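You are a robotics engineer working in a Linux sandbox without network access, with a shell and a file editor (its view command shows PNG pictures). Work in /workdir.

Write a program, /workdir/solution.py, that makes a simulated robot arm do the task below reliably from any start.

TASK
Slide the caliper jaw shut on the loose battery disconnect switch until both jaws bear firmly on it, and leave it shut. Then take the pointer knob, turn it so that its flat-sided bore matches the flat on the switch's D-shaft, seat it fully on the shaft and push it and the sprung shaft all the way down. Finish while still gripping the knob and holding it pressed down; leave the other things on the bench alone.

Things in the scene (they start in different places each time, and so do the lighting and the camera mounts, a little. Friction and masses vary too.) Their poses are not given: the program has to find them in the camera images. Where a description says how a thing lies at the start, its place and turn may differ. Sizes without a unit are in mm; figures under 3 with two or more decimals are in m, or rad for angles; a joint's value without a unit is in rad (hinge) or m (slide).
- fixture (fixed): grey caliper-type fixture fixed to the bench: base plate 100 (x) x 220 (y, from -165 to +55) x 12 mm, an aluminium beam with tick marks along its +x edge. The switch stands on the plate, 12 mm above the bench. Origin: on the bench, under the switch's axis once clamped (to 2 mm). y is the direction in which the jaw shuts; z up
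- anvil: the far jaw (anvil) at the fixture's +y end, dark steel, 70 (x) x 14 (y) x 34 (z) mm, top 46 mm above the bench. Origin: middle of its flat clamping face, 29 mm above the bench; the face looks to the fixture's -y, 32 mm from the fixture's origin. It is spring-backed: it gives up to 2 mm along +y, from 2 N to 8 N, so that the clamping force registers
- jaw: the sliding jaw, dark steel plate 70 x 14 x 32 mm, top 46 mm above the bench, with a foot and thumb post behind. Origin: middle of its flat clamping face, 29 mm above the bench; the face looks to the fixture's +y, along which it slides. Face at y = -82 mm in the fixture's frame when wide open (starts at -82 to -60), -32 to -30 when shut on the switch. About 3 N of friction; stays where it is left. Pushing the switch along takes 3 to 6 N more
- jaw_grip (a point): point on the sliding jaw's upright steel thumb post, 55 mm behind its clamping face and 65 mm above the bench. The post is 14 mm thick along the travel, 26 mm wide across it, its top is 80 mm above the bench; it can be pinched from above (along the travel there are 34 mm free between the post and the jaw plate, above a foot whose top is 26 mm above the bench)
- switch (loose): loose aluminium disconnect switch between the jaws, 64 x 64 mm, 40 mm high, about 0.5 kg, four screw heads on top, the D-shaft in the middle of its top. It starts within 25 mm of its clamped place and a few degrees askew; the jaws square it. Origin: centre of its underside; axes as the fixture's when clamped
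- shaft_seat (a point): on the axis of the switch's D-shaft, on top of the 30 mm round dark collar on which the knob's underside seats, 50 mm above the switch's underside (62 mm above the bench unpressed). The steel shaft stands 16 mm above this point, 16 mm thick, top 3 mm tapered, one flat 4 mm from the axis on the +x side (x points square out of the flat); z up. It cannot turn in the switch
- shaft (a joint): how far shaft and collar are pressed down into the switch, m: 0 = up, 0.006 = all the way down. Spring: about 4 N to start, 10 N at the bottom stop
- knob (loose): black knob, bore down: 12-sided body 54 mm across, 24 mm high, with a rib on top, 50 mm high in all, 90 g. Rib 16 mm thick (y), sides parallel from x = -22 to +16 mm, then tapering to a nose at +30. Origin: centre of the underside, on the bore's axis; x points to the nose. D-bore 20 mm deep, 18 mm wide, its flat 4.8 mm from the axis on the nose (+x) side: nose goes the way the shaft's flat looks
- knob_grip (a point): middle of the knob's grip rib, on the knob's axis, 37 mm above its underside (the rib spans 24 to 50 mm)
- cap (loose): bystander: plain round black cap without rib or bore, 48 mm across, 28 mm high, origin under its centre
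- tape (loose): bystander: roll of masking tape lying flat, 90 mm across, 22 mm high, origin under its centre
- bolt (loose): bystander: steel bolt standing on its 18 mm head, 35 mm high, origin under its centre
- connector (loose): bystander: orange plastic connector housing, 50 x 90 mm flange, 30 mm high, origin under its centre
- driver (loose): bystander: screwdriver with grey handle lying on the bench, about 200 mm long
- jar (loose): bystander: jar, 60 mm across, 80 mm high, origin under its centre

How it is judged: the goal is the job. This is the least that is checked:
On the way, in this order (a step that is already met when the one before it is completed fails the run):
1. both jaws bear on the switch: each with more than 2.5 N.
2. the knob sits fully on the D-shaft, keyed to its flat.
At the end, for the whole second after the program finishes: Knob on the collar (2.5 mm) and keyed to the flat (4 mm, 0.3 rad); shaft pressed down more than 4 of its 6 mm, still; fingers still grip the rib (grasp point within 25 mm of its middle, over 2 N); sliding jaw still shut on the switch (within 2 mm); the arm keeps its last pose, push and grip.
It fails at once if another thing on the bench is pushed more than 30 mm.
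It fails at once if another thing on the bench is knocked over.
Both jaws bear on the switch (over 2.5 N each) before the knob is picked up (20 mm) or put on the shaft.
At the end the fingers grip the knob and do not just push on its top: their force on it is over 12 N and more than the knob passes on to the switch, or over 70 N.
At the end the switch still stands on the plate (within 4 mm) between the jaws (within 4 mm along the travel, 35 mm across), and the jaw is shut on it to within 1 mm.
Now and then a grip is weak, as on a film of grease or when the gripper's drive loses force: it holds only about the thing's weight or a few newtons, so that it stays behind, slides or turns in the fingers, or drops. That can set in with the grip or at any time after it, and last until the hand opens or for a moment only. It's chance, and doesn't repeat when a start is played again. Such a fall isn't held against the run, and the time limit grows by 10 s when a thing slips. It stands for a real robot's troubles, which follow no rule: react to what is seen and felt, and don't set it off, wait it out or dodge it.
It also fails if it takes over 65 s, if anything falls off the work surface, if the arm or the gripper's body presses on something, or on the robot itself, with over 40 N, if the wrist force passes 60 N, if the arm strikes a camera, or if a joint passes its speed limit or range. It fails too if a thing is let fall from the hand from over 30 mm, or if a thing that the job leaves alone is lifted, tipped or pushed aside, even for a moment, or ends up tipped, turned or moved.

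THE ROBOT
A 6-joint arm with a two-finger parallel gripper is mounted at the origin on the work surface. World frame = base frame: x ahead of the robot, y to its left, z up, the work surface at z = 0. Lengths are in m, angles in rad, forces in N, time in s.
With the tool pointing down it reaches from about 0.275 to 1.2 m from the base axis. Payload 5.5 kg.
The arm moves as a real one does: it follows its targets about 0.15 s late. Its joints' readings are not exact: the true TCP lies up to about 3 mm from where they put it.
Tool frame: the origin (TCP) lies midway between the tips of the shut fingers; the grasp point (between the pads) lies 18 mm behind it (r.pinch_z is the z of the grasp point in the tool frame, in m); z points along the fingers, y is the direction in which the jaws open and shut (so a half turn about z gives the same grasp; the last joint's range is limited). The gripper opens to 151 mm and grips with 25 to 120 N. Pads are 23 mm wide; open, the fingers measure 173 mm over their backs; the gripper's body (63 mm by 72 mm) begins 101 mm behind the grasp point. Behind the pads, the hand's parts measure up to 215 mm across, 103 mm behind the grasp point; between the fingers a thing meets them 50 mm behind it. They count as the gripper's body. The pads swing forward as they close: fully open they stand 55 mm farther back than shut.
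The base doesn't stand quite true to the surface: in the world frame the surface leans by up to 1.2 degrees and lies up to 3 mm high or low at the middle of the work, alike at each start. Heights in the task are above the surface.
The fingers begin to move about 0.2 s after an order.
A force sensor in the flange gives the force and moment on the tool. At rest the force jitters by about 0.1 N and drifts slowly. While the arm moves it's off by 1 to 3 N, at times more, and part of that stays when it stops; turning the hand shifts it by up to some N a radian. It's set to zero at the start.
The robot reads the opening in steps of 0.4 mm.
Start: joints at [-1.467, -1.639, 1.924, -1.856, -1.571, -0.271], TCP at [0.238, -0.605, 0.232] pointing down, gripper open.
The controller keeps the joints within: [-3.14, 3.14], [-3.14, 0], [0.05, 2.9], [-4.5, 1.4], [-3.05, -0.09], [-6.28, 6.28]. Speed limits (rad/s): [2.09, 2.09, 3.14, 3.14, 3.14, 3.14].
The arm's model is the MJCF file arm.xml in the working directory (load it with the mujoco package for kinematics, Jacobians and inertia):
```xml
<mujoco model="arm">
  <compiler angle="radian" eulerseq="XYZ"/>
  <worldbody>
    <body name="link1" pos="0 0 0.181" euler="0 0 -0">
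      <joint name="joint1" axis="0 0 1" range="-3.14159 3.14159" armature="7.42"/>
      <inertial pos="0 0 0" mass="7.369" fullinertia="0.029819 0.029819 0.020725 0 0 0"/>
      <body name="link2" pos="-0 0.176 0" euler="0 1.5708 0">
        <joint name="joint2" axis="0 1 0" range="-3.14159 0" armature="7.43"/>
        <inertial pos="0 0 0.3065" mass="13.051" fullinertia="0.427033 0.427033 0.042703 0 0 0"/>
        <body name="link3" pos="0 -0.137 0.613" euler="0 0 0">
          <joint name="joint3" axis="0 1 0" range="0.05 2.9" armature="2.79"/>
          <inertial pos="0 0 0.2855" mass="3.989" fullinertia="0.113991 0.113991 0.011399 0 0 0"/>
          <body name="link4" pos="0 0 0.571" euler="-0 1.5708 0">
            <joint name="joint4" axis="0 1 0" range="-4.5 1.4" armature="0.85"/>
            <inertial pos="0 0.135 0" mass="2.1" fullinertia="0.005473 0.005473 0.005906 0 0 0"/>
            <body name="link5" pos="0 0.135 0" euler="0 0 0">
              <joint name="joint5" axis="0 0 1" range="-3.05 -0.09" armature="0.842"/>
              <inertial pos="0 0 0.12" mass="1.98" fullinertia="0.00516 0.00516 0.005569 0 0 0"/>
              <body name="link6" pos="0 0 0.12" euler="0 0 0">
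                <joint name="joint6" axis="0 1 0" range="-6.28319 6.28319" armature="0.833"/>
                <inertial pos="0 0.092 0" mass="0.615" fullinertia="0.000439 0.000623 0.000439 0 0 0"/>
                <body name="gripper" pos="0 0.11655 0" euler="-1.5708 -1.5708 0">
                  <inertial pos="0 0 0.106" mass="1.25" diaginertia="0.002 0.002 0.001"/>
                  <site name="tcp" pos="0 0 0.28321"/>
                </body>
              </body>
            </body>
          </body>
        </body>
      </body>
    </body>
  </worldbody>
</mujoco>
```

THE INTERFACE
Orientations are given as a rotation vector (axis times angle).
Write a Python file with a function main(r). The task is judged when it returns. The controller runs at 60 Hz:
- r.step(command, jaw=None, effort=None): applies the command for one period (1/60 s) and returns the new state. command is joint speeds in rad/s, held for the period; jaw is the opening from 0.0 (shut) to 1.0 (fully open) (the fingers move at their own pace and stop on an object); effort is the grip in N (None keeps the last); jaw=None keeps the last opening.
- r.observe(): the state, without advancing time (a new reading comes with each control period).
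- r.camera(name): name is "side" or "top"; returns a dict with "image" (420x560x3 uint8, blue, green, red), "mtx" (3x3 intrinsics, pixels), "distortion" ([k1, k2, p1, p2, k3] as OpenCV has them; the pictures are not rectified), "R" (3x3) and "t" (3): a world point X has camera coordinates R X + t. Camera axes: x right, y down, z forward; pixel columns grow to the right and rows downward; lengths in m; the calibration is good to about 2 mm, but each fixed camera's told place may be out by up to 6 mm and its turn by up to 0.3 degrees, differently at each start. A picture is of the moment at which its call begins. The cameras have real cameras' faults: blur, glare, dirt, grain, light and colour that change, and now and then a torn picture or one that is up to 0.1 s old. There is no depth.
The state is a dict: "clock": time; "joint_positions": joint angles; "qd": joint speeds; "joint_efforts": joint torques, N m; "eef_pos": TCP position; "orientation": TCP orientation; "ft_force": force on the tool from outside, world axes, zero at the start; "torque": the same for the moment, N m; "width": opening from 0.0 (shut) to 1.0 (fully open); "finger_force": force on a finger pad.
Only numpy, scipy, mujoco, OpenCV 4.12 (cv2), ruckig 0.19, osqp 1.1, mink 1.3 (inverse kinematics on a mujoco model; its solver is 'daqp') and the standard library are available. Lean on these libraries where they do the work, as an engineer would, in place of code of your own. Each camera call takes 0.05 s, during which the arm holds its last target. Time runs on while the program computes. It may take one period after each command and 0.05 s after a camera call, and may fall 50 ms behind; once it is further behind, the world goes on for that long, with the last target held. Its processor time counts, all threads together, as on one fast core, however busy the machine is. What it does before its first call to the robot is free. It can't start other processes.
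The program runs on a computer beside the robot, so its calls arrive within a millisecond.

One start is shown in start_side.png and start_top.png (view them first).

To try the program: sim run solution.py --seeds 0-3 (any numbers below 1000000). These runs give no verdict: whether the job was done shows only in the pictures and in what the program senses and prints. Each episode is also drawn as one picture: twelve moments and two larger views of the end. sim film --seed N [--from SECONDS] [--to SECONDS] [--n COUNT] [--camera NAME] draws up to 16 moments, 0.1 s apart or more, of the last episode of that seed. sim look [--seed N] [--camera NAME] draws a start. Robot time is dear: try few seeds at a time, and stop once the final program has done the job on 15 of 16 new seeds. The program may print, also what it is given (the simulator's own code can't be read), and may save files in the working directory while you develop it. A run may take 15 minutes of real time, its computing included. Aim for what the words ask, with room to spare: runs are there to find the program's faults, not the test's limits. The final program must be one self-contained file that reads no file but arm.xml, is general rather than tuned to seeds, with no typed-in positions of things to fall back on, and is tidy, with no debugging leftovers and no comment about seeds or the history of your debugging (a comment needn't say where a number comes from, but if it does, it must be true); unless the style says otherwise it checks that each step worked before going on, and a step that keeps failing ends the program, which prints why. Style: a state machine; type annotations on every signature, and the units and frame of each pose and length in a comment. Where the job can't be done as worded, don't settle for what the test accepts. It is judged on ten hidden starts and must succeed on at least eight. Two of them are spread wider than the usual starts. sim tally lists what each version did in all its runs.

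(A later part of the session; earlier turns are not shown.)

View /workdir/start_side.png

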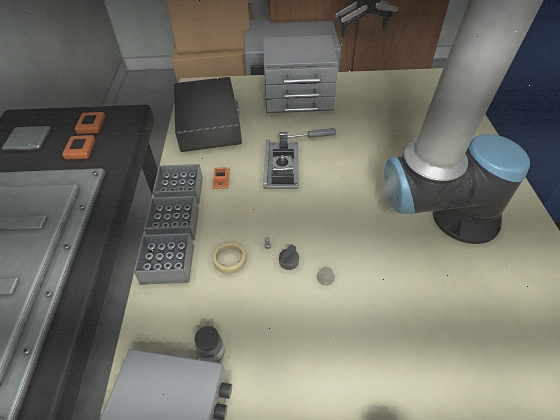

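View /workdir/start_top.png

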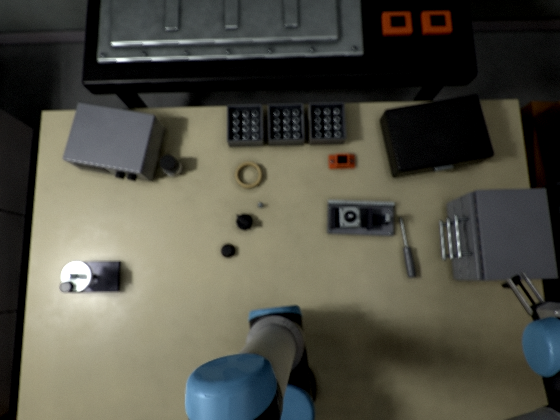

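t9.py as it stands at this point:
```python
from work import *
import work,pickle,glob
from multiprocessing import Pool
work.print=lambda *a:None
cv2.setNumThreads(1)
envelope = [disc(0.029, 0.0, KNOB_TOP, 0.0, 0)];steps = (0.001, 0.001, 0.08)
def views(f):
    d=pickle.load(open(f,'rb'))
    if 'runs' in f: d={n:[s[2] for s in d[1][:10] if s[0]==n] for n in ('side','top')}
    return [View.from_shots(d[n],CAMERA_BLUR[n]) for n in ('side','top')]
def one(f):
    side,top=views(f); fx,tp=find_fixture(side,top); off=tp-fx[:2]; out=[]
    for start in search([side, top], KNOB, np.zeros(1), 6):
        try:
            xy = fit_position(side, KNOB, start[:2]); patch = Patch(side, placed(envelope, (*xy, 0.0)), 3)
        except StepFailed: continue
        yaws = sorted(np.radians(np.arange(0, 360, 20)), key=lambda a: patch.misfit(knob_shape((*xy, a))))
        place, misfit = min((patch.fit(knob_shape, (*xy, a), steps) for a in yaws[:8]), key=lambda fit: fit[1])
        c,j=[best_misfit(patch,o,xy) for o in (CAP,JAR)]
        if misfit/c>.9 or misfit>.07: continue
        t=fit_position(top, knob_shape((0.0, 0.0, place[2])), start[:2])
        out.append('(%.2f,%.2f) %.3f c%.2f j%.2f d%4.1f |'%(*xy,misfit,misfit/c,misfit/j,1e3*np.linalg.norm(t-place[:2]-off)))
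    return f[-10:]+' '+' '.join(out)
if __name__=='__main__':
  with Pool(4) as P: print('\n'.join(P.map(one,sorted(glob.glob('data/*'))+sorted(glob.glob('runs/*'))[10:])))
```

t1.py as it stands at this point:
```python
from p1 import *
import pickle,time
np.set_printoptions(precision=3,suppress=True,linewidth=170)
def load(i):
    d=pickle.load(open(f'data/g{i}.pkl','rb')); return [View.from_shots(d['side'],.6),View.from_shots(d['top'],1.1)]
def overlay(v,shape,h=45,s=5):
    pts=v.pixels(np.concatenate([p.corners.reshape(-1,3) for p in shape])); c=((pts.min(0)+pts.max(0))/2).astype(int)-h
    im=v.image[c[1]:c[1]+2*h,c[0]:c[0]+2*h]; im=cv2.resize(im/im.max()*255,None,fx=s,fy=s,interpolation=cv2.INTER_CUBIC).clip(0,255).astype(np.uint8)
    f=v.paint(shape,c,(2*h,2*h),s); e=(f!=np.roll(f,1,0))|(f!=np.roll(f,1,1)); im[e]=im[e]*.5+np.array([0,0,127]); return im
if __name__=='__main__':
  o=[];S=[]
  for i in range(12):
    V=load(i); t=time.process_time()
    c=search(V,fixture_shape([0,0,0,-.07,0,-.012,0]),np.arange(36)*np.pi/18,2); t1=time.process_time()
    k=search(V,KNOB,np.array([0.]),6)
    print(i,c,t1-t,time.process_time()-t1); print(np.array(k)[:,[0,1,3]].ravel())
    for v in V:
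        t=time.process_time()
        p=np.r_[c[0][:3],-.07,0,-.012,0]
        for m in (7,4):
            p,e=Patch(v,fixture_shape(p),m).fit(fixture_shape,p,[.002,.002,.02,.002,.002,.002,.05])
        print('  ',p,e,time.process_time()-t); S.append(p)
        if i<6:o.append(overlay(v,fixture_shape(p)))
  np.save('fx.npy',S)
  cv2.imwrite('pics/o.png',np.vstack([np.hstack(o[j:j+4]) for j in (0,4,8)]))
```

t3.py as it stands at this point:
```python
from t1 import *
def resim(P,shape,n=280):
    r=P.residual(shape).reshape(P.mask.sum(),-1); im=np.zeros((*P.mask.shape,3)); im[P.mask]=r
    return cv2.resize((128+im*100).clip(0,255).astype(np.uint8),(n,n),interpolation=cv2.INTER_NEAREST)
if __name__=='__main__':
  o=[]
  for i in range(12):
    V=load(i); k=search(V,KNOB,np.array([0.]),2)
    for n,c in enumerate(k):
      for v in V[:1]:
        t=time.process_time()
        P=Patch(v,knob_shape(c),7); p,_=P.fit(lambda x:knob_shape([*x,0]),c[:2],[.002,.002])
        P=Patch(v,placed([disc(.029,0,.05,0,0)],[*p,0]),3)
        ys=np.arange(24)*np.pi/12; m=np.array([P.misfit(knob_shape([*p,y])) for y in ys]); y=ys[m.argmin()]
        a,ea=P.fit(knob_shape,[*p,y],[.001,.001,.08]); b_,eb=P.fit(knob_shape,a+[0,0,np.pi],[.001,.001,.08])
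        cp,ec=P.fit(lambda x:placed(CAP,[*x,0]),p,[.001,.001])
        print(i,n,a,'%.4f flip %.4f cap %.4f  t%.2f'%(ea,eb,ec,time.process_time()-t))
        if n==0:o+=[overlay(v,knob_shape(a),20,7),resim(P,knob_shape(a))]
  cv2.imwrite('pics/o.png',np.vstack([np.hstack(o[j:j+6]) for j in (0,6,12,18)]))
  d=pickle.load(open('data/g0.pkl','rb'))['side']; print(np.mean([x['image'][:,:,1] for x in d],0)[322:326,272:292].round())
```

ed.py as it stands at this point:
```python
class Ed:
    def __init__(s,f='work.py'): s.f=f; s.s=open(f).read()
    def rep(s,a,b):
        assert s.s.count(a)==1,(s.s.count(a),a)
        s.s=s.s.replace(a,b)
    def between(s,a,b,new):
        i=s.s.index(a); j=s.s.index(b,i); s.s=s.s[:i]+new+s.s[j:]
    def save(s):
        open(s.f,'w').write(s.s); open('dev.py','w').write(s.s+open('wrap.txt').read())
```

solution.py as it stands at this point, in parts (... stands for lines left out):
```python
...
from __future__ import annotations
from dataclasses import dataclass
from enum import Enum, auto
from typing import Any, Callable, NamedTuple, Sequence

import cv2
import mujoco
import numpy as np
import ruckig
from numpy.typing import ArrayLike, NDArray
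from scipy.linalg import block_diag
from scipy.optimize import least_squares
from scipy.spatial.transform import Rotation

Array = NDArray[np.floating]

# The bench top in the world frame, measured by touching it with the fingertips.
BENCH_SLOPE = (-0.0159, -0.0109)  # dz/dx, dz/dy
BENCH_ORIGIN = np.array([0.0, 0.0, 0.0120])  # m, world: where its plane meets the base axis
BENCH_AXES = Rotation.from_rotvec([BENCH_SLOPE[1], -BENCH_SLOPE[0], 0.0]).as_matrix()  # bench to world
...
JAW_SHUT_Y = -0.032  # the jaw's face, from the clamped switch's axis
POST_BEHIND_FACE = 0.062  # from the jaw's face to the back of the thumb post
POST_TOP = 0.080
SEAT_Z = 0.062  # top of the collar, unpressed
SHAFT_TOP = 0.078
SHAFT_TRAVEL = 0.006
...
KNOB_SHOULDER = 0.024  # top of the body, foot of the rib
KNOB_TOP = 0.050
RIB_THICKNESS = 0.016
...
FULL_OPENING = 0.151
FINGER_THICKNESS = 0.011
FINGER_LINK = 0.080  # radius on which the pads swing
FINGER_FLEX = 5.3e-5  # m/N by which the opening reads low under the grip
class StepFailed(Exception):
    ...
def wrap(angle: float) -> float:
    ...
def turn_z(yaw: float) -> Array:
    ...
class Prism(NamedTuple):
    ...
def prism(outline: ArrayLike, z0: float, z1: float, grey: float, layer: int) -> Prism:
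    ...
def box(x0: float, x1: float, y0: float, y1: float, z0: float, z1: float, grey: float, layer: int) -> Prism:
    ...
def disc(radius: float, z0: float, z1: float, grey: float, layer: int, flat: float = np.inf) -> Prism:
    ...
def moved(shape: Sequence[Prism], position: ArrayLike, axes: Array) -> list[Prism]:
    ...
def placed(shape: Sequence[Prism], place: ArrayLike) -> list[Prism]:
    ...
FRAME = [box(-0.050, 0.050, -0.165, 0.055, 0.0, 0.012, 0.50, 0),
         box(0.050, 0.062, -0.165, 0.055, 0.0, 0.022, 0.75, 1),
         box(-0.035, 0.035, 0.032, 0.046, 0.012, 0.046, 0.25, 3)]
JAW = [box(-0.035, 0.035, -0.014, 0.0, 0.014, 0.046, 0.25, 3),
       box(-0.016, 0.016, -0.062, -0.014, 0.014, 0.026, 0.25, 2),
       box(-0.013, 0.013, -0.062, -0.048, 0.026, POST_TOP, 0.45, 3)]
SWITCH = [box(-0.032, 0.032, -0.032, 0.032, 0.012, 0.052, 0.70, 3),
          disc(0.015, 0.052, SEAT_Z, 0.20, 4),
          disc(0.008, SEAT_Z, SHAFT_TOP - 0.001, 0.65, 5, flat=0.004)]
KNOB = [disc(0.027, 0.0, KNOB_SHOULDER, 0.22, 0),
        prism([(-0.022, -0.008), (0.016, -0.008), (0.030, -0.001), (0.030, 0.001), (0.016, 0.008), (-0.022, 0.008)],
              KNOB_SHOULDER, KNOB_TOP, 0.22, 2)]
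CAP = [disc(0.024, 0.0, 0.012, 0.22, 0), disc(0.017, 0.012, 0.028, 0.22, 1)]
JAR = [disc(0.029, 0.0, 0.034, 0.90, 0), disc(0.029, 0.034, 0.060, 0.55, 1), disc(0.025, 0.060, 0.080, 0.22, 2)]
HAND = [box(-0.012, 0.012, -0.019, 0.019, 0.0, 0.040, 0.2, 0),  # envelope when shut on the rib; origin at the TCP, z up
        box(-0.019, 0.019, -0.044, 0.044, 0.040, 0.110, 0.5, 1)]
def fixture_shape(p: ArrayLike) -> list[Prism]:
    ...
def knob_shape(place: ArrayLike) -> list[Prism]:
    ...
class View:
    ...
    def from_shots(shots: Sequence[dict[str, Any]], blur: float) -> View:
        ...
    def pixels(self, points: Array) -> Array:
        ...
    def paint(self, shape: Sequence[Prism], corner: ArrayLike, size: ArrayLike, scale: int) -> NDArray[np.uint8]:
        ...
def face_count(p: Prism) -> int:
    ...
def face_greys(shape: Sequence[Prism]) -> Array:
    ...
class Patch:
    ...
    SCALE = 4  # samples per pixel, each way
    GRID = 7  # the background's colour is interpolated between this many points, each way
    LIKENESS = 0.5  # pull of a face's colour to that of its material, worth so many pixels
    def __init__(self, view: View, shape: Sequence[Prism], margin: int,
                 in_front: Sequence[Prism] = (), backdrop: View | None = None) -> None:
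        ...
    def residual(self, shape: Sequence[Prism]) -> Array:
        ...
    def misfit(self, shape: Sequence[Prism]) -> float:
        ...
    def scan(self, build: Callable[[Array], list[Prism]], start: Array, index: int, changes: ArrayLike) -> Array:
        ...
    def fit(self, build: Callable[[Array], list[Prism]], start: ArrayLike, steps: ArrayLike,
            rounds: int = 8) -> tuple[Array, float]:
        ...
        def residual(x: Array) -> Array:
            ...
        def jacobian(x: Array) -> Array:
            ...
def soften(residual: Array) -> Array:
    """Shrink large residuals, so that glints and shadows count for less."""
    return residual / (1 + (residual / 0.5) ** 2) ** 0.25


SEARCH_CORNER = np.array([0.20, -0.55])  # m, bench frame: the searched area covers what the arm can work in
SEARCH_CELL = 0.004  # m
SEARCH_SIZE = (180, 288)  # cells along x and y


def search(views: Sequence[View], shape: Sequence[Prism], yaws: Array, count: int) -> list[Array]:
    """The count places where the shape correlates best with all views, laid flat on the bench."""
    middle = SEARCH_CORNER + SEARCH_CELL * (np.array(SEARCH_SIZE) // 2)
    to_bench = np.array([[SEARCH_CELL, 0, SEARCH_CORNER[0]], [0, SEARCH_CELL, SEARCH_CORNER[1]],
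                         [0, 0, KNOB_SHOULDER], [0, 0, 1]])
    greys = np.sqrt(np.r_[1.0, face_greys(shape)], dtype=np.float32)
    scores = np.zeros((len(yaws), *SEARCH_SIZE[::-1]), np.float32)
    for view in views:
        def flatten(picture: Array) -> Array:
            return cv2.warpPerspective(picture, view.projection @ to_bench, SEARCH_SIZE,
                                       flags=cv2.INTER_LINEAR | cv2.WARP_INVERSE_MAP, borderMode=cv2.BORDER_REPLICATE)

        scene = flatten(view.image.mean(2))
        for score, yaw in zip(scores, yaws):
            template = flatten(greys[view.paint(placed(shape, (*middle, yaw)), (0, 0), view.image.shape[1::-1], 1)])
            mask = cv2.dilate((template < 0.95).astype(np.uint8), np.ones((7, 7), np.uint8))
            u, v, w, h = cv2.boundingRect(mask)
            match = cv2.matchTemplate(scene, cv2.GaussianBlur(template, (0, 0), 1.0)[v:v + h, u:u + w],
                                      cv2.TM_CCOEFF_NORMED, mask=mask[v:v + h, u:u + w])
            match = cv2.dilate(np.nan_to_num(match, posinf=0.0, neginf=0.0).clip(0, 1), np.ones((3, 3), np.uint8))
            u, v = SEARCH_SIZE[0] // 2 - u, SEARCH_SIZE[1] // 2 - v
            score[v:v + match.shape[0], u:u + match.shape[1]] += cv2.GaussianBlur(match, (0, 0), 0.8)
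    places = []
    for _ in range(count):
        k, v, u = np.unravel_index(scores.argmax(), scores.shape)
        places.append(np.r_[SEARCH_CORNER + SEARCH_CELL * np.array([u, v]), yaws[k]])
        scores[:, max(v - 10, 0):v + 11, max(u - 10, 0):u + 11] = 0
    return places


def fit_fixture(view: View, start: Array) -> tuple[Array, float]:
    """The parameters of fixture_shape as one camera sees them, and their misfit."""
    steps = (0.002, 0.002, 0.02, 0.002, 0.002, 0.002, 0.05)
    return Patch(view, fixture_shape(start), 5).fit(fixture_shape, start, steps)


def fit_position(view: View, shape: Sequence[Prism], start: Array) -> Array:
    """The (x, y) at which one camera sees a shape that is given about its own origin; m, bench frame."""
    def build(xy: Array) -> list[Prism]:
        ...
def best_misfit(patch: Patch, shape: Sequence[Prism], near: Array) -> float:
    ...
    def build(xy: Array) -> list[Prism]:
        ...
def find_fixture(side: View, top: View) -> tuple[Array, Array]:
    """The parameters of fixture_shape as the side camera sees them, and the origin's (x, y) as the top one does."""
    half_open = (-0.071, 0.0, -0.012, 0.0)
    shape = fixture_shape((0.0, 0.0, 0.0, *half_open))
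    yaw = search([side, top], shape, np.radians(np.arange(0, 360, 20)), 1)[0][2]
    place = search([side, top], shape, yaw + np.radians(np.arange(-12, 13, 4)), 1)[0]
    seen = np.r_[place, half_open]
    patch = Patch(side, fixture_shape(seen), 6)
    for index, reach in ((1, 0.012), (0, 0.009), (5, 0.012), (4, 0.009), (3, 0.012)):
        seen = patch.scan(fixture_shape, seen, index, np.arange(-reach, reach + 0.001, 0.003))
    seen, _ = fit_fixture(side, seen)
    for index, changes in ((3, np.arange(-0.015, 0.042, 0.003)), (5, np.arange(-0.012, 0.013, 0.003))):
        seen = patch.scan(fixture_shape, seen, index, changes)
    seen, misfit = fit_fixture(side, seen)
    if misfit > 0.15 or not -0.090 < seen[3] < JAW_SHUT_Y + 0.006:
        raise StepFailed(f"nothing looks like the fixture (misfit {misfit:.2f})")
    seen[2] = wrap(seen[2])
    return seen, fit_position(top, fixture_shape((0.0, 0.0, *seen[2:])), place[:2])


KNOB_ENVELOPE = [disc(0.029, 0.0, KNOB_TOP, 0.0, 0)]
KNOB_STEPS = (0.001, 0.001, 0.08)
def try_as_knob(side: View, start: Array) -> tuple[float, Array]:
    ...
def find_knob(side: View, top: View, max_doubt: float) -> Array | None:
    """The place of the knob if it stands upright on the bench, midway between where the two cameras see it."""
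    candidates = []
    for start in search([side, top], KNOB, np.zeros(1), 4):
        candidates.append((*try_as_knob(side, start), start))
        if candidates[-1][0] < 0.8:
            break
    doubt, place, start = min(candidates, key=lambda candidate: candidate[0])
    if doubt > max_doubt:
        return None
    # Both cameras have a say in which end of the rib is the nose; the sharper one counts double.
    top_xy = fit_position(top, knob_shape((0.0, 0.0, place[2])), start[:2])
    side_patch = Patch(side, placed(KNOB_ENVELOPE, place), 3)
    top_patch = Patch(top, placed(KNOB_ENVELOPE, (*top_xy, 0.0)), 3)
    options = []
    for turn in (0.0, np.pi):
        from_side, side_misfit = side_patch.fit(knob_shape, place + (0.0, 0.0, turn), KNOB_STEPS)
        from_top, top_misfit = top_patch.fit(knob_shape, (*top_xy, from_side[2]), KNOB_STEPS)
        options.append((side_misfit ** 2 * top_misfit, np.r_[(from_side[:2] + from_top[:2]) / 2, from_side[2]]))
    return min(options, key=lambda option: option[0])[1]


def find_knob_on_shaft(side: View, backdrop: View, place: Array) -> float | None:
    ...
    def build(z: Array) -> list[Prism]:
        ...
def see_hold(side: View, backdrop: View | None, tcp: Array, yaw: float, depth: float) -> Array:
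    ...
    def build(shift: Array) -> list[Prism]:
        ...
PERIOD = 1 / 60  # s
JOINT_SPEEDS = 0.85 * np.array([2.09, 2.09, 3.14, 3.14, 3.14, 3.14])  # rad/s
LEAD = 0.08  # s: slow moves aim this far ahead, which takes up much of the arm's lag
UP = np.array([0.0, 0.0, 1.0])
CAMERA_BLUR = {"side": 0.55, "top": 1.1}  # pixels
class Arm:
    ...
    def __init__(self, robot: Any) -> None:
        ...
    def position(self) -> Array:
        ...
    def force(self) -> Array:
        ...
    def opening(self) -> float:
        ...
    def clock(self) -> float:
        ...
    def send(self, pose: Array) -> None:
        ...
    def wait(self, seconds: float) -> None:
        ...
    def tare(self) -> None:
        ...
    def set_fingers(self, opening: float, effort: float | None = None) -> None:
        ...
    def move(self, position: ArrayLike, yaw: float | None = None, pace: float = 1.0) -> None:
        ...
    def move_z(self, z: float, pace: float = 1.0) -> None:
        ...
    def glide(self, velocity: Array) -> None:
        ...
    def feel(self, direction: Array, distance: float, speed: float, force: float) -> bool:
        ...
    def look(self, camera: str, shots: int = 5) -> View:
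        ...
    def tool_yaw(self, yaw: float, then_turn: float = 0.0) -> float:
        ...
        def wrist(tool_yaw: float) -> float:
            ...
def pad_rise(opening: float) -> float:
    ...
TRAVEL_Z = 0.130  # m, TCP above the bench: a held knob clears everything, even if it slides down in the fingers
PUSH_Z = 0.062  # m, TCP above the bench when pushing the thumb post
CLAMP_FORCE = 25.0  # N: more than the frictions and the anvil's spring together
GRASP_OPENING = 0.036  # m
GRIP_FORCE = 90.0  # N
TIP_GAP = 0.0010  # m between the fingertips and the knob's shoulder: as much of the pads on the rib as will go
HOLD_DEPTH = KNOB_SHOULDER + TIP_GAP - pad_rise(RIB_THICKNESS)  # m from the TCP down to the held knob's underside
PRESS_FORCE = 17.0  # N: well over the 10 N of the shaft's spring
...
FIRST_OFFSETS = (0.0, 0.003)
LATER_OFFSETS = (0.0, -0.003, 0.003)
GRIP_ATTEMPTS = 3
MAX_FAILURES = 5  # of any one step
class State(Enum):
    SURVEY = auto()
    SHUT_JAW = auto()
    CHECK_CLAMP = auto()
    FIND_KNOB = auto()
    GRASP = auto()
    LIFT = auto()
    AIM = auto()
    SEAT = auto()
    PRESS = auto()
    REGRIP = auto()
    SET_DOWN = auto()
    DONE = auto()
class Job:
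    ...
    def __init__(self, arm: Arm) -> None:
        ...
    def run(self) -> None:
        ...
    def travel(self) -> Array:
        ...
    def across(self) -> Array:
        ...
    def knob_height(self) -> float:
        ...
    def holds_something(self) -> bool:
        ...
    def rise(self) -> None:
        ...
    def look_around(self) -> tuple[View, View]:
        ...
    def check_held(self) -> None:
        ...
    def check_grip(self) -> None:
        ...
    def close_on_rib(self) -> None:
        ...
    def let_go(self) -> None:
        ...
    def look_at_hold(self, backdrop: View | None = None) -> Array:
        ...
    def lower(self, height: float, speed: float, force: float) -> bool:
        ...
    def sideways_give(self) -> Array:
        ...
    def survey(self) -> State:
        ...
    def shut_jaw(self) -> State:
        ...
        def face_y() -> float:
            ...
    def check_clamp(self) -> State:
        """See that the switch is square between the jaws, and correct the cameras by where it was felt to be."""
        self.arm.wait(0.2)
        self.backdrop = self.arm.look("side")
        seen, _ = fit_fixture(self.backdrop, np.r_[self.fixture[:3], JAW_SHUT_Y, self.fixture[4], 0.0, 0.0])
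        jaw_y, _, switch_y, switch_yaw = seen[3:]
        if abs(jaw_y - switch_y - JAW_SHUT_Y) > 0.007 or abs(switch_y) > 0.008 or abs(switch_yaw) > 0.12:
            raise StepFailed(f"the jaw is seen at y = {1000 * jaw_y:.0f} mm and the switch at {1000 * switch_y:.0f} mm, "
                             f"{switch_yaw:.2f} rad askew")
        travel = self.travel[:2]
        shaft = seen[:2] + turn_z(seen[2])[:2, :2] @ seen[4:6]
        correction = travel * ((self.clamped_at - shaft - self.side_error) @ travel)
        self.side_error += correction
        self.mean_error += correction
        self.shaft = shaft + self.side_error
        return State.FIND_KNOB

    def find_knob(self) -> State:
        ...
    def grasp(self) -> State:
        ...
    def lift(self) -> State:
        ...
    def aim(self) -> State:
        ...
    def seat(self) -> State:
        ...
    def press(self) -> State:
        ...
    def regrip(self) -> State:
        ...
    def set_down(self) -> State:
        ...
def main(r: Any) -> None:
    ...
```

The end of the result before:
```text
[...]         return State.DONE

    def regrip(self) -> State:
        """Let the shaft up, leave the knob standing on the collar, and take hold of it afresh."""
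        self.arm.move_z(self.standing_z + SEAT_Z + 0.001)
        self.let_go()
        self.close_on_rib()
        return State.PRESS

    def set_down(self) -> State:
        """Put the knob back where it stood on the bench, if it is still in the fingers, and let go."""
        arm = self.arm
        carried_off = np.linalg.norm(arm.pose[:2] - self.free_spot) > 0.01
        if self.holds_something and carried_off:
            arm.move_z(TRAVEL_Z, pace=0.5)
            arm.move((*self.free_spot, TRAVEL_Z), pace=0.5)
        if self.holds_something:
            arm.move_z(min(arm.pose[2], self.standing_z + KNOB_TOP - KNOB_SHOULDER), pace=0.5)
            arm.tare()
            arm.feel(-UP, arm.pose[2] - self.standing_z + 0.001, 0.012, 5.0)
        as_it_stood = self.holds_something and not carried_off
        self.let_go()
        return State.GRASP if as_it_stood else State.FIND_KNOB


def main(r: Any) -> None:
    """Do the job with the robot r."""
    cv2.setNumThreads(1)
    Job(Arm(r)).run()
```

```bash
cd /workdir; cat > t10.py <<'E'
from t9 import *
from t1 import overlay
import sys
from t3 import resim
side,top=views('runs/1171676463.pkl')
d,p=try_as_knob(side,np.array([.6237,.3353,0]))
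P=Patch(side,placed(KNOB_ENVELOPE,p),3); print(d,p,P.misfit(knob_shape(p)),best_misfit(P,CAP,p[:2]),best_misfit(P,JAR,p[:2]),P.contrast)
a=np.hstack([overlay(side,knob_shape(p),20,7),resim(P,knob_shape(p)),overlay(top,knob_shape(p),20,7),overlay(side,[KNOB[0]._replace(corners=KNOB[0].corners*.01+[*p[:2],0])],20,7)])
cv2.imwrite('pics/o.png',np.vstack([a,np.hstack([side.image**2*255,top.image**2*255]).astype(np.uint8)]))
E
python t10.py
```

View /workdir/pics/o.png

```text
1.5802851271911509 [0.624 0.335 0.698] 0.05561506094693498 0.0501939984261374 0.07220104140438026 0.11051556637015107
```

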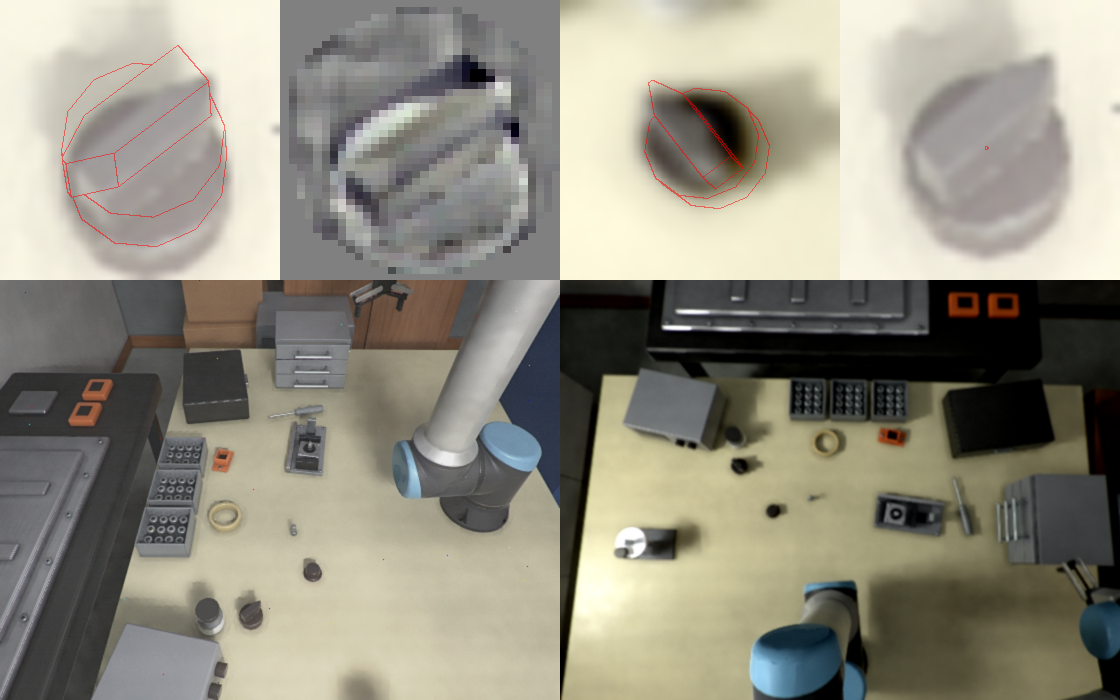

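```bash
cd /workdir; python - <<'E'
from ed import *
e=Ed()
e.rep('''    """The count places where the shape correlates best with all views, laid flat on the bench."""''',
'''    """The count things that correlate best with the shape in all views, laid flat on the bench.

    Each is given as one place per view, because the cameras do not quite agree.
    """''')
e.rep("scores = np.zeros((len(yaws), *SEARCH_SIZE[::-1]), np.float32)\n    for view in views:","scores = np.zeros((len(views), len(yaws), *SEARCH_SIZE[::-1]), np.float32)\n    for view, view_scores in zip(views, scores):")
e.rep("zip(scores, yaws)","zip(view_scores, yaws)")
e.between("            match = cv2.dilate(","\n\n\ndef fit_fixture",'''            u, v = SEARCH_SIZE[0] // 2 - u, SEARCH_SIZE[1] // 2 - v
            score[v:v + match.shape[0], u:u + match.shape[1]] = np.nan_to_num(match, posinf=0.0, neginf=0.0).clip(0, 1)
    width = 2 * SEARCH_SLACK + 1
    total = maximum_filter(scores, (1, 1, width, width)).sum(0)
    found = []
    for _ in range(count):
        k, v, u = np.unravel_index(total.argmax(), total.shape)
        total[:, max(v - 10, 0):v + 11, max(u - 10, 0):u + 11] = 0
        v, u = max(v - SEARCH_SLACK, 0), max(u - SEARCH_SLACK, 0)
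        peaks = [cv2.minMaxLoc(score[v:v + width, u:u + width])[3] for score in scores[:, k]]
        found.append(np.array([(*(SEARCH_CORNER + SEARCH_CELL * np.add(peak, (u, v))), yaws[k]) for peak in peaks]))
    return found''')
e.rep("SEARCH_SIZE = (180, 288)  # cells along x and y","SEARCH_SIZE = (180, 288)  # cells along x and y\nSEARCH_SLACK = 3  # cells by which each camera may be out")
e.rep("from scipy.optimize","from scipy.ndimage import maximum_filter\nfrom scipy.optimize")
e.rep("np.radians(np.arange(0, 360, 20)), 1)[0][2]","np.radians(np.arange(0, 360, 20)), 1)[0][0, 2]")
e.rep("    place = search([side, top], shape, yaw","    side_start, top_start = search([side, top], shape, yaw")
e.rep("seen = np.r_[place, half_open]","seen = np.r_[side_start, half_open]")
e.rep("fixture_shape((0.0, 0.0, *seen[2:])), place[:2])","fixture_shape((0.0, 0.0, *seen[2:])), top_start[:2])")
e.rep("""    for start in search([side, top], KNOB, np.zeros(1), 4):
        candidates.append((*try_as_knob(side, start), start))""","""    for side_start, top_start in search([side, top], KNOB, np.zeros(1), 4):
        candidates.append((*try_as_knob(side, side_start), top_start))""")
e.rep("doubt, place, start = min","doubt, place, top_start = min")
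e.rep("knob_shape((0.0, 0.0, place[2])), start[:2])","knob_shape((0.0, 0.0, place[2])), top_start[:2])")
e.rep('''            raise StepFailed(f"the jaw is seen at y = {1000 * jaw_y:.0f} mm and the switch at {1000 * switch_y:.0f} mm, "
                             f"{switch_yaw:.2f} rad askew")''','''            raise StepFailed(f"the jaw is seen at y = {1000 * jaw_y:.0f} mm and the switch "
                             f"at {1000 * switch_y:.0f} mm, {switch_yaw:.2f} rad askew")''')
e.save()
E
cat > stress.py <<'E'
from work import *
import work,pickle,glob,sys
from multiprocessing import Pool
np.set_printoptions(precision=3,suppress=True,linewidth=200)
cv2.setNumThreads(1)
def shots(f):
    d=pickle.load(open(f,'rb'))
    if 'runs' in f: d={n:[s[2] for s in d[1][:10] if s[0]==n] for n in ('side','top')}
    return d
def go(d):
    log=[]; work.print=lambda *a:log.append(a)
    V=[View.from_shots(d[n][:5],CAMERA_BLUR[n]) for n in ('side','top')]
    f,t=find_fixture(*V); k=find_knob(*V,1.3)
    g=lambda n:[a[1] for a in log if a[0]=='DBG '+n]
    return f,t,k,g('misfit')[0],min(x[0] for x in g('kn')),(g('nose') or [0])[0],len(g('kn'))
def one(f):
    d=shots(f); rng=np.random.default_rng(abs(hash(f))%1000); F,T,K,m,db,ns,n=go(d)
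    out='%s m%.3f doubt %.2f nose %.1f n%d'%(f[-10:],m,db,ns,n)
    for rep in range(3):
        e={}; sh={}
        for nme in d:
            s=sh[nme]=np.r_[rng.uniform(-.006,.006,2),0]; c=d[nme][0]; veil=0
            if rep:
                p=np.r_[(K if rng.random()<.6 else F)[:2]+rng.normal(0,.025,2),.02]; p=c['mtx']@(c['R']@p+c['t']); p=p[:2]/p[2]
                yy,xx=np.mgrid[:420,:560]; veil=(rng.uniform(.2,.6)*np.exp(-((xx-p[0])**2+(yy-p[1])**2)/2/rng.uniform(12,30)**2))[...,None]
            col=rng.uniform(60,200); gain=rng.uniform(.7,1.2); sg=rng.uniform(0,8)
            e[nme]=[dict(x,t=x['t']-x['R']@s,image=(gain*(x['image']*(1-veil)+veil*col)+rng.normal(0,sg,x['image'].shape)).clip(0,255).astype(np.uint8)) for x in d[nme]]
        try:
            f2,t2,k2,m,db,ns,n=go(e); df=f2-F; df[:2]-=sh['side'][:2]; dt=t2-T-sh['top'][:2]
            dk=k2-K; dk[:2]-=(sh['side']+sh['top'])[:2]/2; dk[2]=wrap(dk[2])
            bad=np.abs(df[[0,1,3]]).max()>.004 or abs(df[2])>.025 or np.abs(dt).max()>.004 or np.abs(dk[:2]).max()>.003 or abs(dk[2])>.2
            out+=' | %.2f %.1f'%(db,ns)+(' BAD %s %s %s'%(df,dt,dk) if bad else '')
        except Exception as x: out+=' | FAIL %r'%x
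    return out
if __name__=='__main__':
    fs=[];seen=set()
    for f in sorted(glob.glob('data/*'))+sorted(glob.glob('runs/*')):
        key=tuple(shots(f)['side'][0]['t'].round(5))
        if key not in seen: seen.add(key); fs.append(f)
    with Pool(4) as P: print('\n'.join(P.map(one,fs,1)))
E
time OMP_NUM_THREADS=1 OPENBLAS_NUM_THREADS=1 python stress.py
```

```text
ata/g0.pkl m0.047 doubt 0.74 nose 2.5 n1 | 0.76 2.2 | 0.72 2.1 | 0.75 2.1
ata/g1.pkl m0.041 doubt 0.68 nose 2.6 n1 | 0.68 2.5 | 0.64 2.2 | 0.70 2.3
ta/g10.pkl m0.024 doubt 0.58 nose 1.5 n1 | 0.60 1.5 | 0.62 1.9 | 0.58 1.5
ta/g11.pkl m0.036 doubt 0.54 nose 2.1 n1 | 0.56 2.0 | 0.63 1.9 | 0.54 1.9
ata/g2.pkl m0.036 doubt 0.72 nose 2.3 n1 | 0.74 2.1 | 0.74 1.9 | 0.73 2.1
ata/g3.pkl m0.032 doubt 0.45 nose 3.5 n1 | 0.46 2.7 | 0.43 3.4 | 0.46 3.6
ata/g4.pkl m0.048 doubt 0.68 nose 2.2 n1 | 0.70 2.1 | 0.69 2.3 | 0.73 2.2
ata/g5.pkl m0.040 doubt 0.50 nose 2.9 n1 | 0.50 2.9 | 0.51 2.9 | 0.51 2.7
ata/g6.pkl m0.047 doubt 0.64 nose 3.9 n1 | 0.64 3.9 | 0.64 4.1 | 0.67 3.2
ata/g7.pkl m0.052 doubt 0.59 nose 2.6 n1 | 0.61 2.4 | 0.62 2.7 | 0.60 2.6
ata/g8.pkl m0.036 doubt 0.51 nose 3.1 n1 | 0.52 3.0 | 0.56 3.0 | 0.58 2.6
ata/g9.pkl m0.028 doubt 0.68 nose 4.3 n1 | 0.68 3.8 | 0.51 3.7 | 0.51 4.3
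676463.pkl m0.048 doubt 0.56 nose 2.4 n1 | FAIL TypeError("unsupported operand type(s) for -: 'NoneType' and 'float'") | 1.01 2.4 | FAIL TypeError("unsupported operand type(s) for -: 'NoneType' and 'float'")
048587.pkl m0.037 doubt 0.50 nose 3.4 n1 | 0.53 3.5 | 0.53 4.0 | 0.51 3.3
291997.pkl m0.060 doubt 0.72 nose 5.3 n1 | 0.72 5.0 | 0.89 3.7 | 0.79 3.8
554771.pkl m0.041 doubt 0.76 nose 1.8 n1 | 0.75 1.7 | 0.78 1.8 | 0.74 1.9
004383.pkl m0.063 doubt 0.66 nose 4.8 n1 | 0.67 4.0 | 0.68 6.0 | 0.75 3.6
344570.pkl m0.045 doubt 0.68 nose 3.3 n1 | 0.70 3.5 | 0.69 4.9 | 0.70 3.3
366105.pkl m0.041 doubt 0.59 nose 2.2 n1 | 0.59 2.2 | 0.57 2.2 | 0.63 2.2
026759.pkl m0.034 doubt 0.46 nose 2.8 n1 | 0.47 2.6 | 0.46 2.6 | 0.46 3.0
036234.pkl m0.061 doubt 0.50 nose 4.0 n1 | 0.54 3.4 | 0.54 3.4 | 0.56 3.1
670159.pkl m0.053 doubt 0.36 nose 4.8 n1 | 0.37 4.8 | 0.37 6.0 | 0.44 3.8
278897.pkl m0.025 doubt 0.73 nose 2.2 n1 | 0.74 3.5 BAD [ 0.    -0.    -0.     0.    -0.     0.    -0.005] [ 0.    -0.001] [ 0.     0.005 -0.005] | 0.73 2.5 | 0.70 3.0 BAD [ 0.     0.    -0.001 -0.    -0.    -0.    -0.005] [-0. -0.] [ 0.     0.005 -0.008]
406638.pkl m0.049 doubt 0.56 nose 1.5 n1 | 0.58 1.5 | 0.67 1.5 | 0.57 1.8
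410367.pkl m0.054 doubt 0.66 nose 2.2 n1 | 0.66 2.2 | 0.69 2.0 | 0.64 2.2
601554.pkl m0.046 doubt 0.77 nose 4.1 n1 | 0.78 4.0 | 0.72 6.4 | 0.80 4.2
185019.pkl m0.024 doubt 0.65 nose 1.6 n1 | 0.69 1.6 | 0.75 1.4 | 0.81 1.3
702726.pkl m0.065 doubt 0.57 nose 2.1 n1 | 0.58 2.0 | 0.59 1.7 | 0.57 1.7

real	3m17.422s
user	11m18.839s
sys	0m7.954s
```

```bash
cd /workdir; cat > t11.py <<'E'
from stress import *
work.print=lambda *a:None
def fp(view,shape,start,grid,lk,scan):
    class P(Patch): GRID=grid; LIKENESS=lk
    b=lambda xy:placed(shape,(*xy,0.)); p=P(view,b(start),7)
    if scan:
        for i in (1,0): start=p.scan(b,start,i,np.arange(-.012,.013,.003))
    return p.fit(b,start,(.002,.002))[0]
VAR=[(7,.5,0),(7,.5,1),(3,50,0),(3,50,1),(2,500,1),(4,10,1)]
def one(f):
    d=shots(f); V=[View.from_shots(d[n][:5],CAMERA_BLUR[n]) for n in ('side','top')]
    k=find_knob(*V,1.3); st=search(V,KNOB,np.zeros(1),1)[0]; R=[];S=[]
    for v,s,shape in zip(V,st,(KNOB,knob_shape((0,0,k[2])))):
        c=fp(v,knob_shape((0,0,k[2])),s[:2],4,10,1); c=Patch(v,placed(KNOB_ENVELOPE,(*c,0)),3).fit(knob_shape,(*c,k[2]),KNOB_STEPS)[0][:2]
        S.append(np.linalg.norm(c-s[:2]))
        R.append([max(np.linalg.norm(fp(v,shape,c+o,*a)-c) for o in ((.006,.008),(-.006,.008),(.006,-.008),(-.006,-.008),(0,-.011))) for a in VAR])
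    return np.r_[np.ravel(R),S]*1e3
if __name__=='__main__':
    fs=[];seen=set()
    for f in sorted(glob.glob('data/*'))+sorted(glob.glob('runs/*')):
        key=tuple(shots(f)['side'][0]['t'].round(5))
        if key not in seen: seen.add(key); fs.append(f)
    with Pool(4) as P: R=np.array(P.map(one,fs,1))
    print(R.round(1)); print(R.max(0).round(1),R.mean(0).round(1),sep='\n')
E
time OMP_NUM_THREADS=1 OPENBLAS_NUM_THREADS=1 python t11.py
```

```text
[[10.5 10.6  3.3  0.3  0.8  0.3  0.2  0.2  1.   0.9  2.4  0.5  8.1  1.3]
 [13.6 13.7  1.3  0.8  0.5  0.7  0.4  0.3  2.2  1.7  2.9  1.4  2.8  4.5]
 [12.8 13.2  1.6  1.4  0.7  1.   4.5  1.   1.7  1.4  2.7  0.9  2.4  4.6]
 [12.7 20.9  4.8  1.3  1.2  1.   0.6  0.4  1.9  2.   3.2  1.   7.3  8.3]
 [13.6 14.1  0.9  0.9  0.3  0.6  0.5  0.2  1.6  1.3  1.7  0.8  2.8  2.1]
 [12.  14.6  2.3  1.2  0.7  1.   1.1  0.9  2.7  2.8  2.6  2.2  4.2  2.5]
 [10.7 20.8  3.2  2.2  2.8  2.4  9.9  0.3  4.1  4.   3.3  1.7  5.8  2.2]
 [ 9.7  9.5  4.6  0.6  1.3  0.4  8.8  0.7  4.   3.3  4.   2.1  5.   2.8]
 [11.6 20.   0.7  0.4  0.5  0.2 16.7  1.   2.6  1.8  2.4  1.5  5.3  5.1]
 [ 9.4  9.1  4.6  0.6  1.1  8.  10.  16.6  1.4  1.1  4.   1.4  7.4  7.9]
 [11.  18.1  4.9  0.8  0.7  0.7 10.   0.6  1.2  1.3  2.1  1.1  4.9  3.4]
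 [12.  12.   8.3  2.5  1.2  0.4  1.5  1.5  3.2  2.1  3.1  1.   7.   2.9]
 [10.7 21.   9.2  7.4  8.  20.5 17.7  0.6  1.4  1.3  2.6  0.4  8.5  6.5]
 [ 9.2  1.1  2.2  0.9  0.8  1.1  9.2  0.6  1.4  1.3  1.6  0.7  5.   6.7]
 [10.8 11.   4.8  1.1  1.3  0.7  3.6  0.5  3.   2.5  3.2  2.5  2.9  5.4]
 [11.9 20.4  1.4  1.2  1.4  0.9 13.   1.   3.7  1.8  3.1  1.6  3.8  5.7]
 [10.8 20.8  2.9  2.3  3.   2.5 13.7  1.4  2.   1.9  1.9  1.8  5.2  5.2]
 [11.  19.8  2.1  1.6  2.2  1.6 11.1  1.7  2.3  1.4  3.   0.8  2.7  7.9]
 [11.1  0.5  2.7  0.4  0.5  0.3 16.7 17.3 10.7  1.1  1.9 18.9  5.   5.2]
 [ 9.2  8.5  3.3  1.7  2.   0.5  0.8  0.9  1.2  1.1  1.7  0.8  6.6  5.8]
 [11.   0.3  0.8  0.4  0.5  0.4 13.2  1.1  2.1  1.6  2.5  1.1  5.1  2.5]
 [ 9.2  9.1  2.1  1.2  1.4  0.4  3.2  2.3  2.2  2.   1.5  1.7  6.4  5.7]
 [11.2 11.4  3.2  1.4  1.9  0.8 14.9  1.6  9.3  2.   2.9  1.9  3.1  9.4]
 [11.9 15.3  3.8  0.5  2.5 14.8  0.9  0.7  2.7  2.4  2.9  1.4  5.8  2.8]
 [12.1 12.2  1.2  0.3  0.3  0.5  9.4  0.5  1.3  1.4  2.4  0.8  4.   4.3]
 [12.7 20.1  1.5  0.8  1.   0.6 10.8  0.7  3.3  3.5  3.1  2.   0.1  4.9]
 [13.3 17.3  2.2  1.   0.9  1.1 10.7  0.6  3.2  3.   2.4  3.3  2.4  4.9]
 [17.4  1.4  1.4  0.9  0.5  1.1 13.3  0.3  3.7  3.6  3.4  2.8  0.7  5.2]]
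[17.4 21.   9.2  7.4  8.  20.5 17.7 17.3 10.7  4.   4.  18.9  8.5  9.4]
[11.5 13.1  3.   1.3  1.4  2.3  8.1  2.   2.9  2.   2.7  2.1  4.7  4.8]

real	1m13.306s
user	3m27.054s
sys	0m3.008s
```

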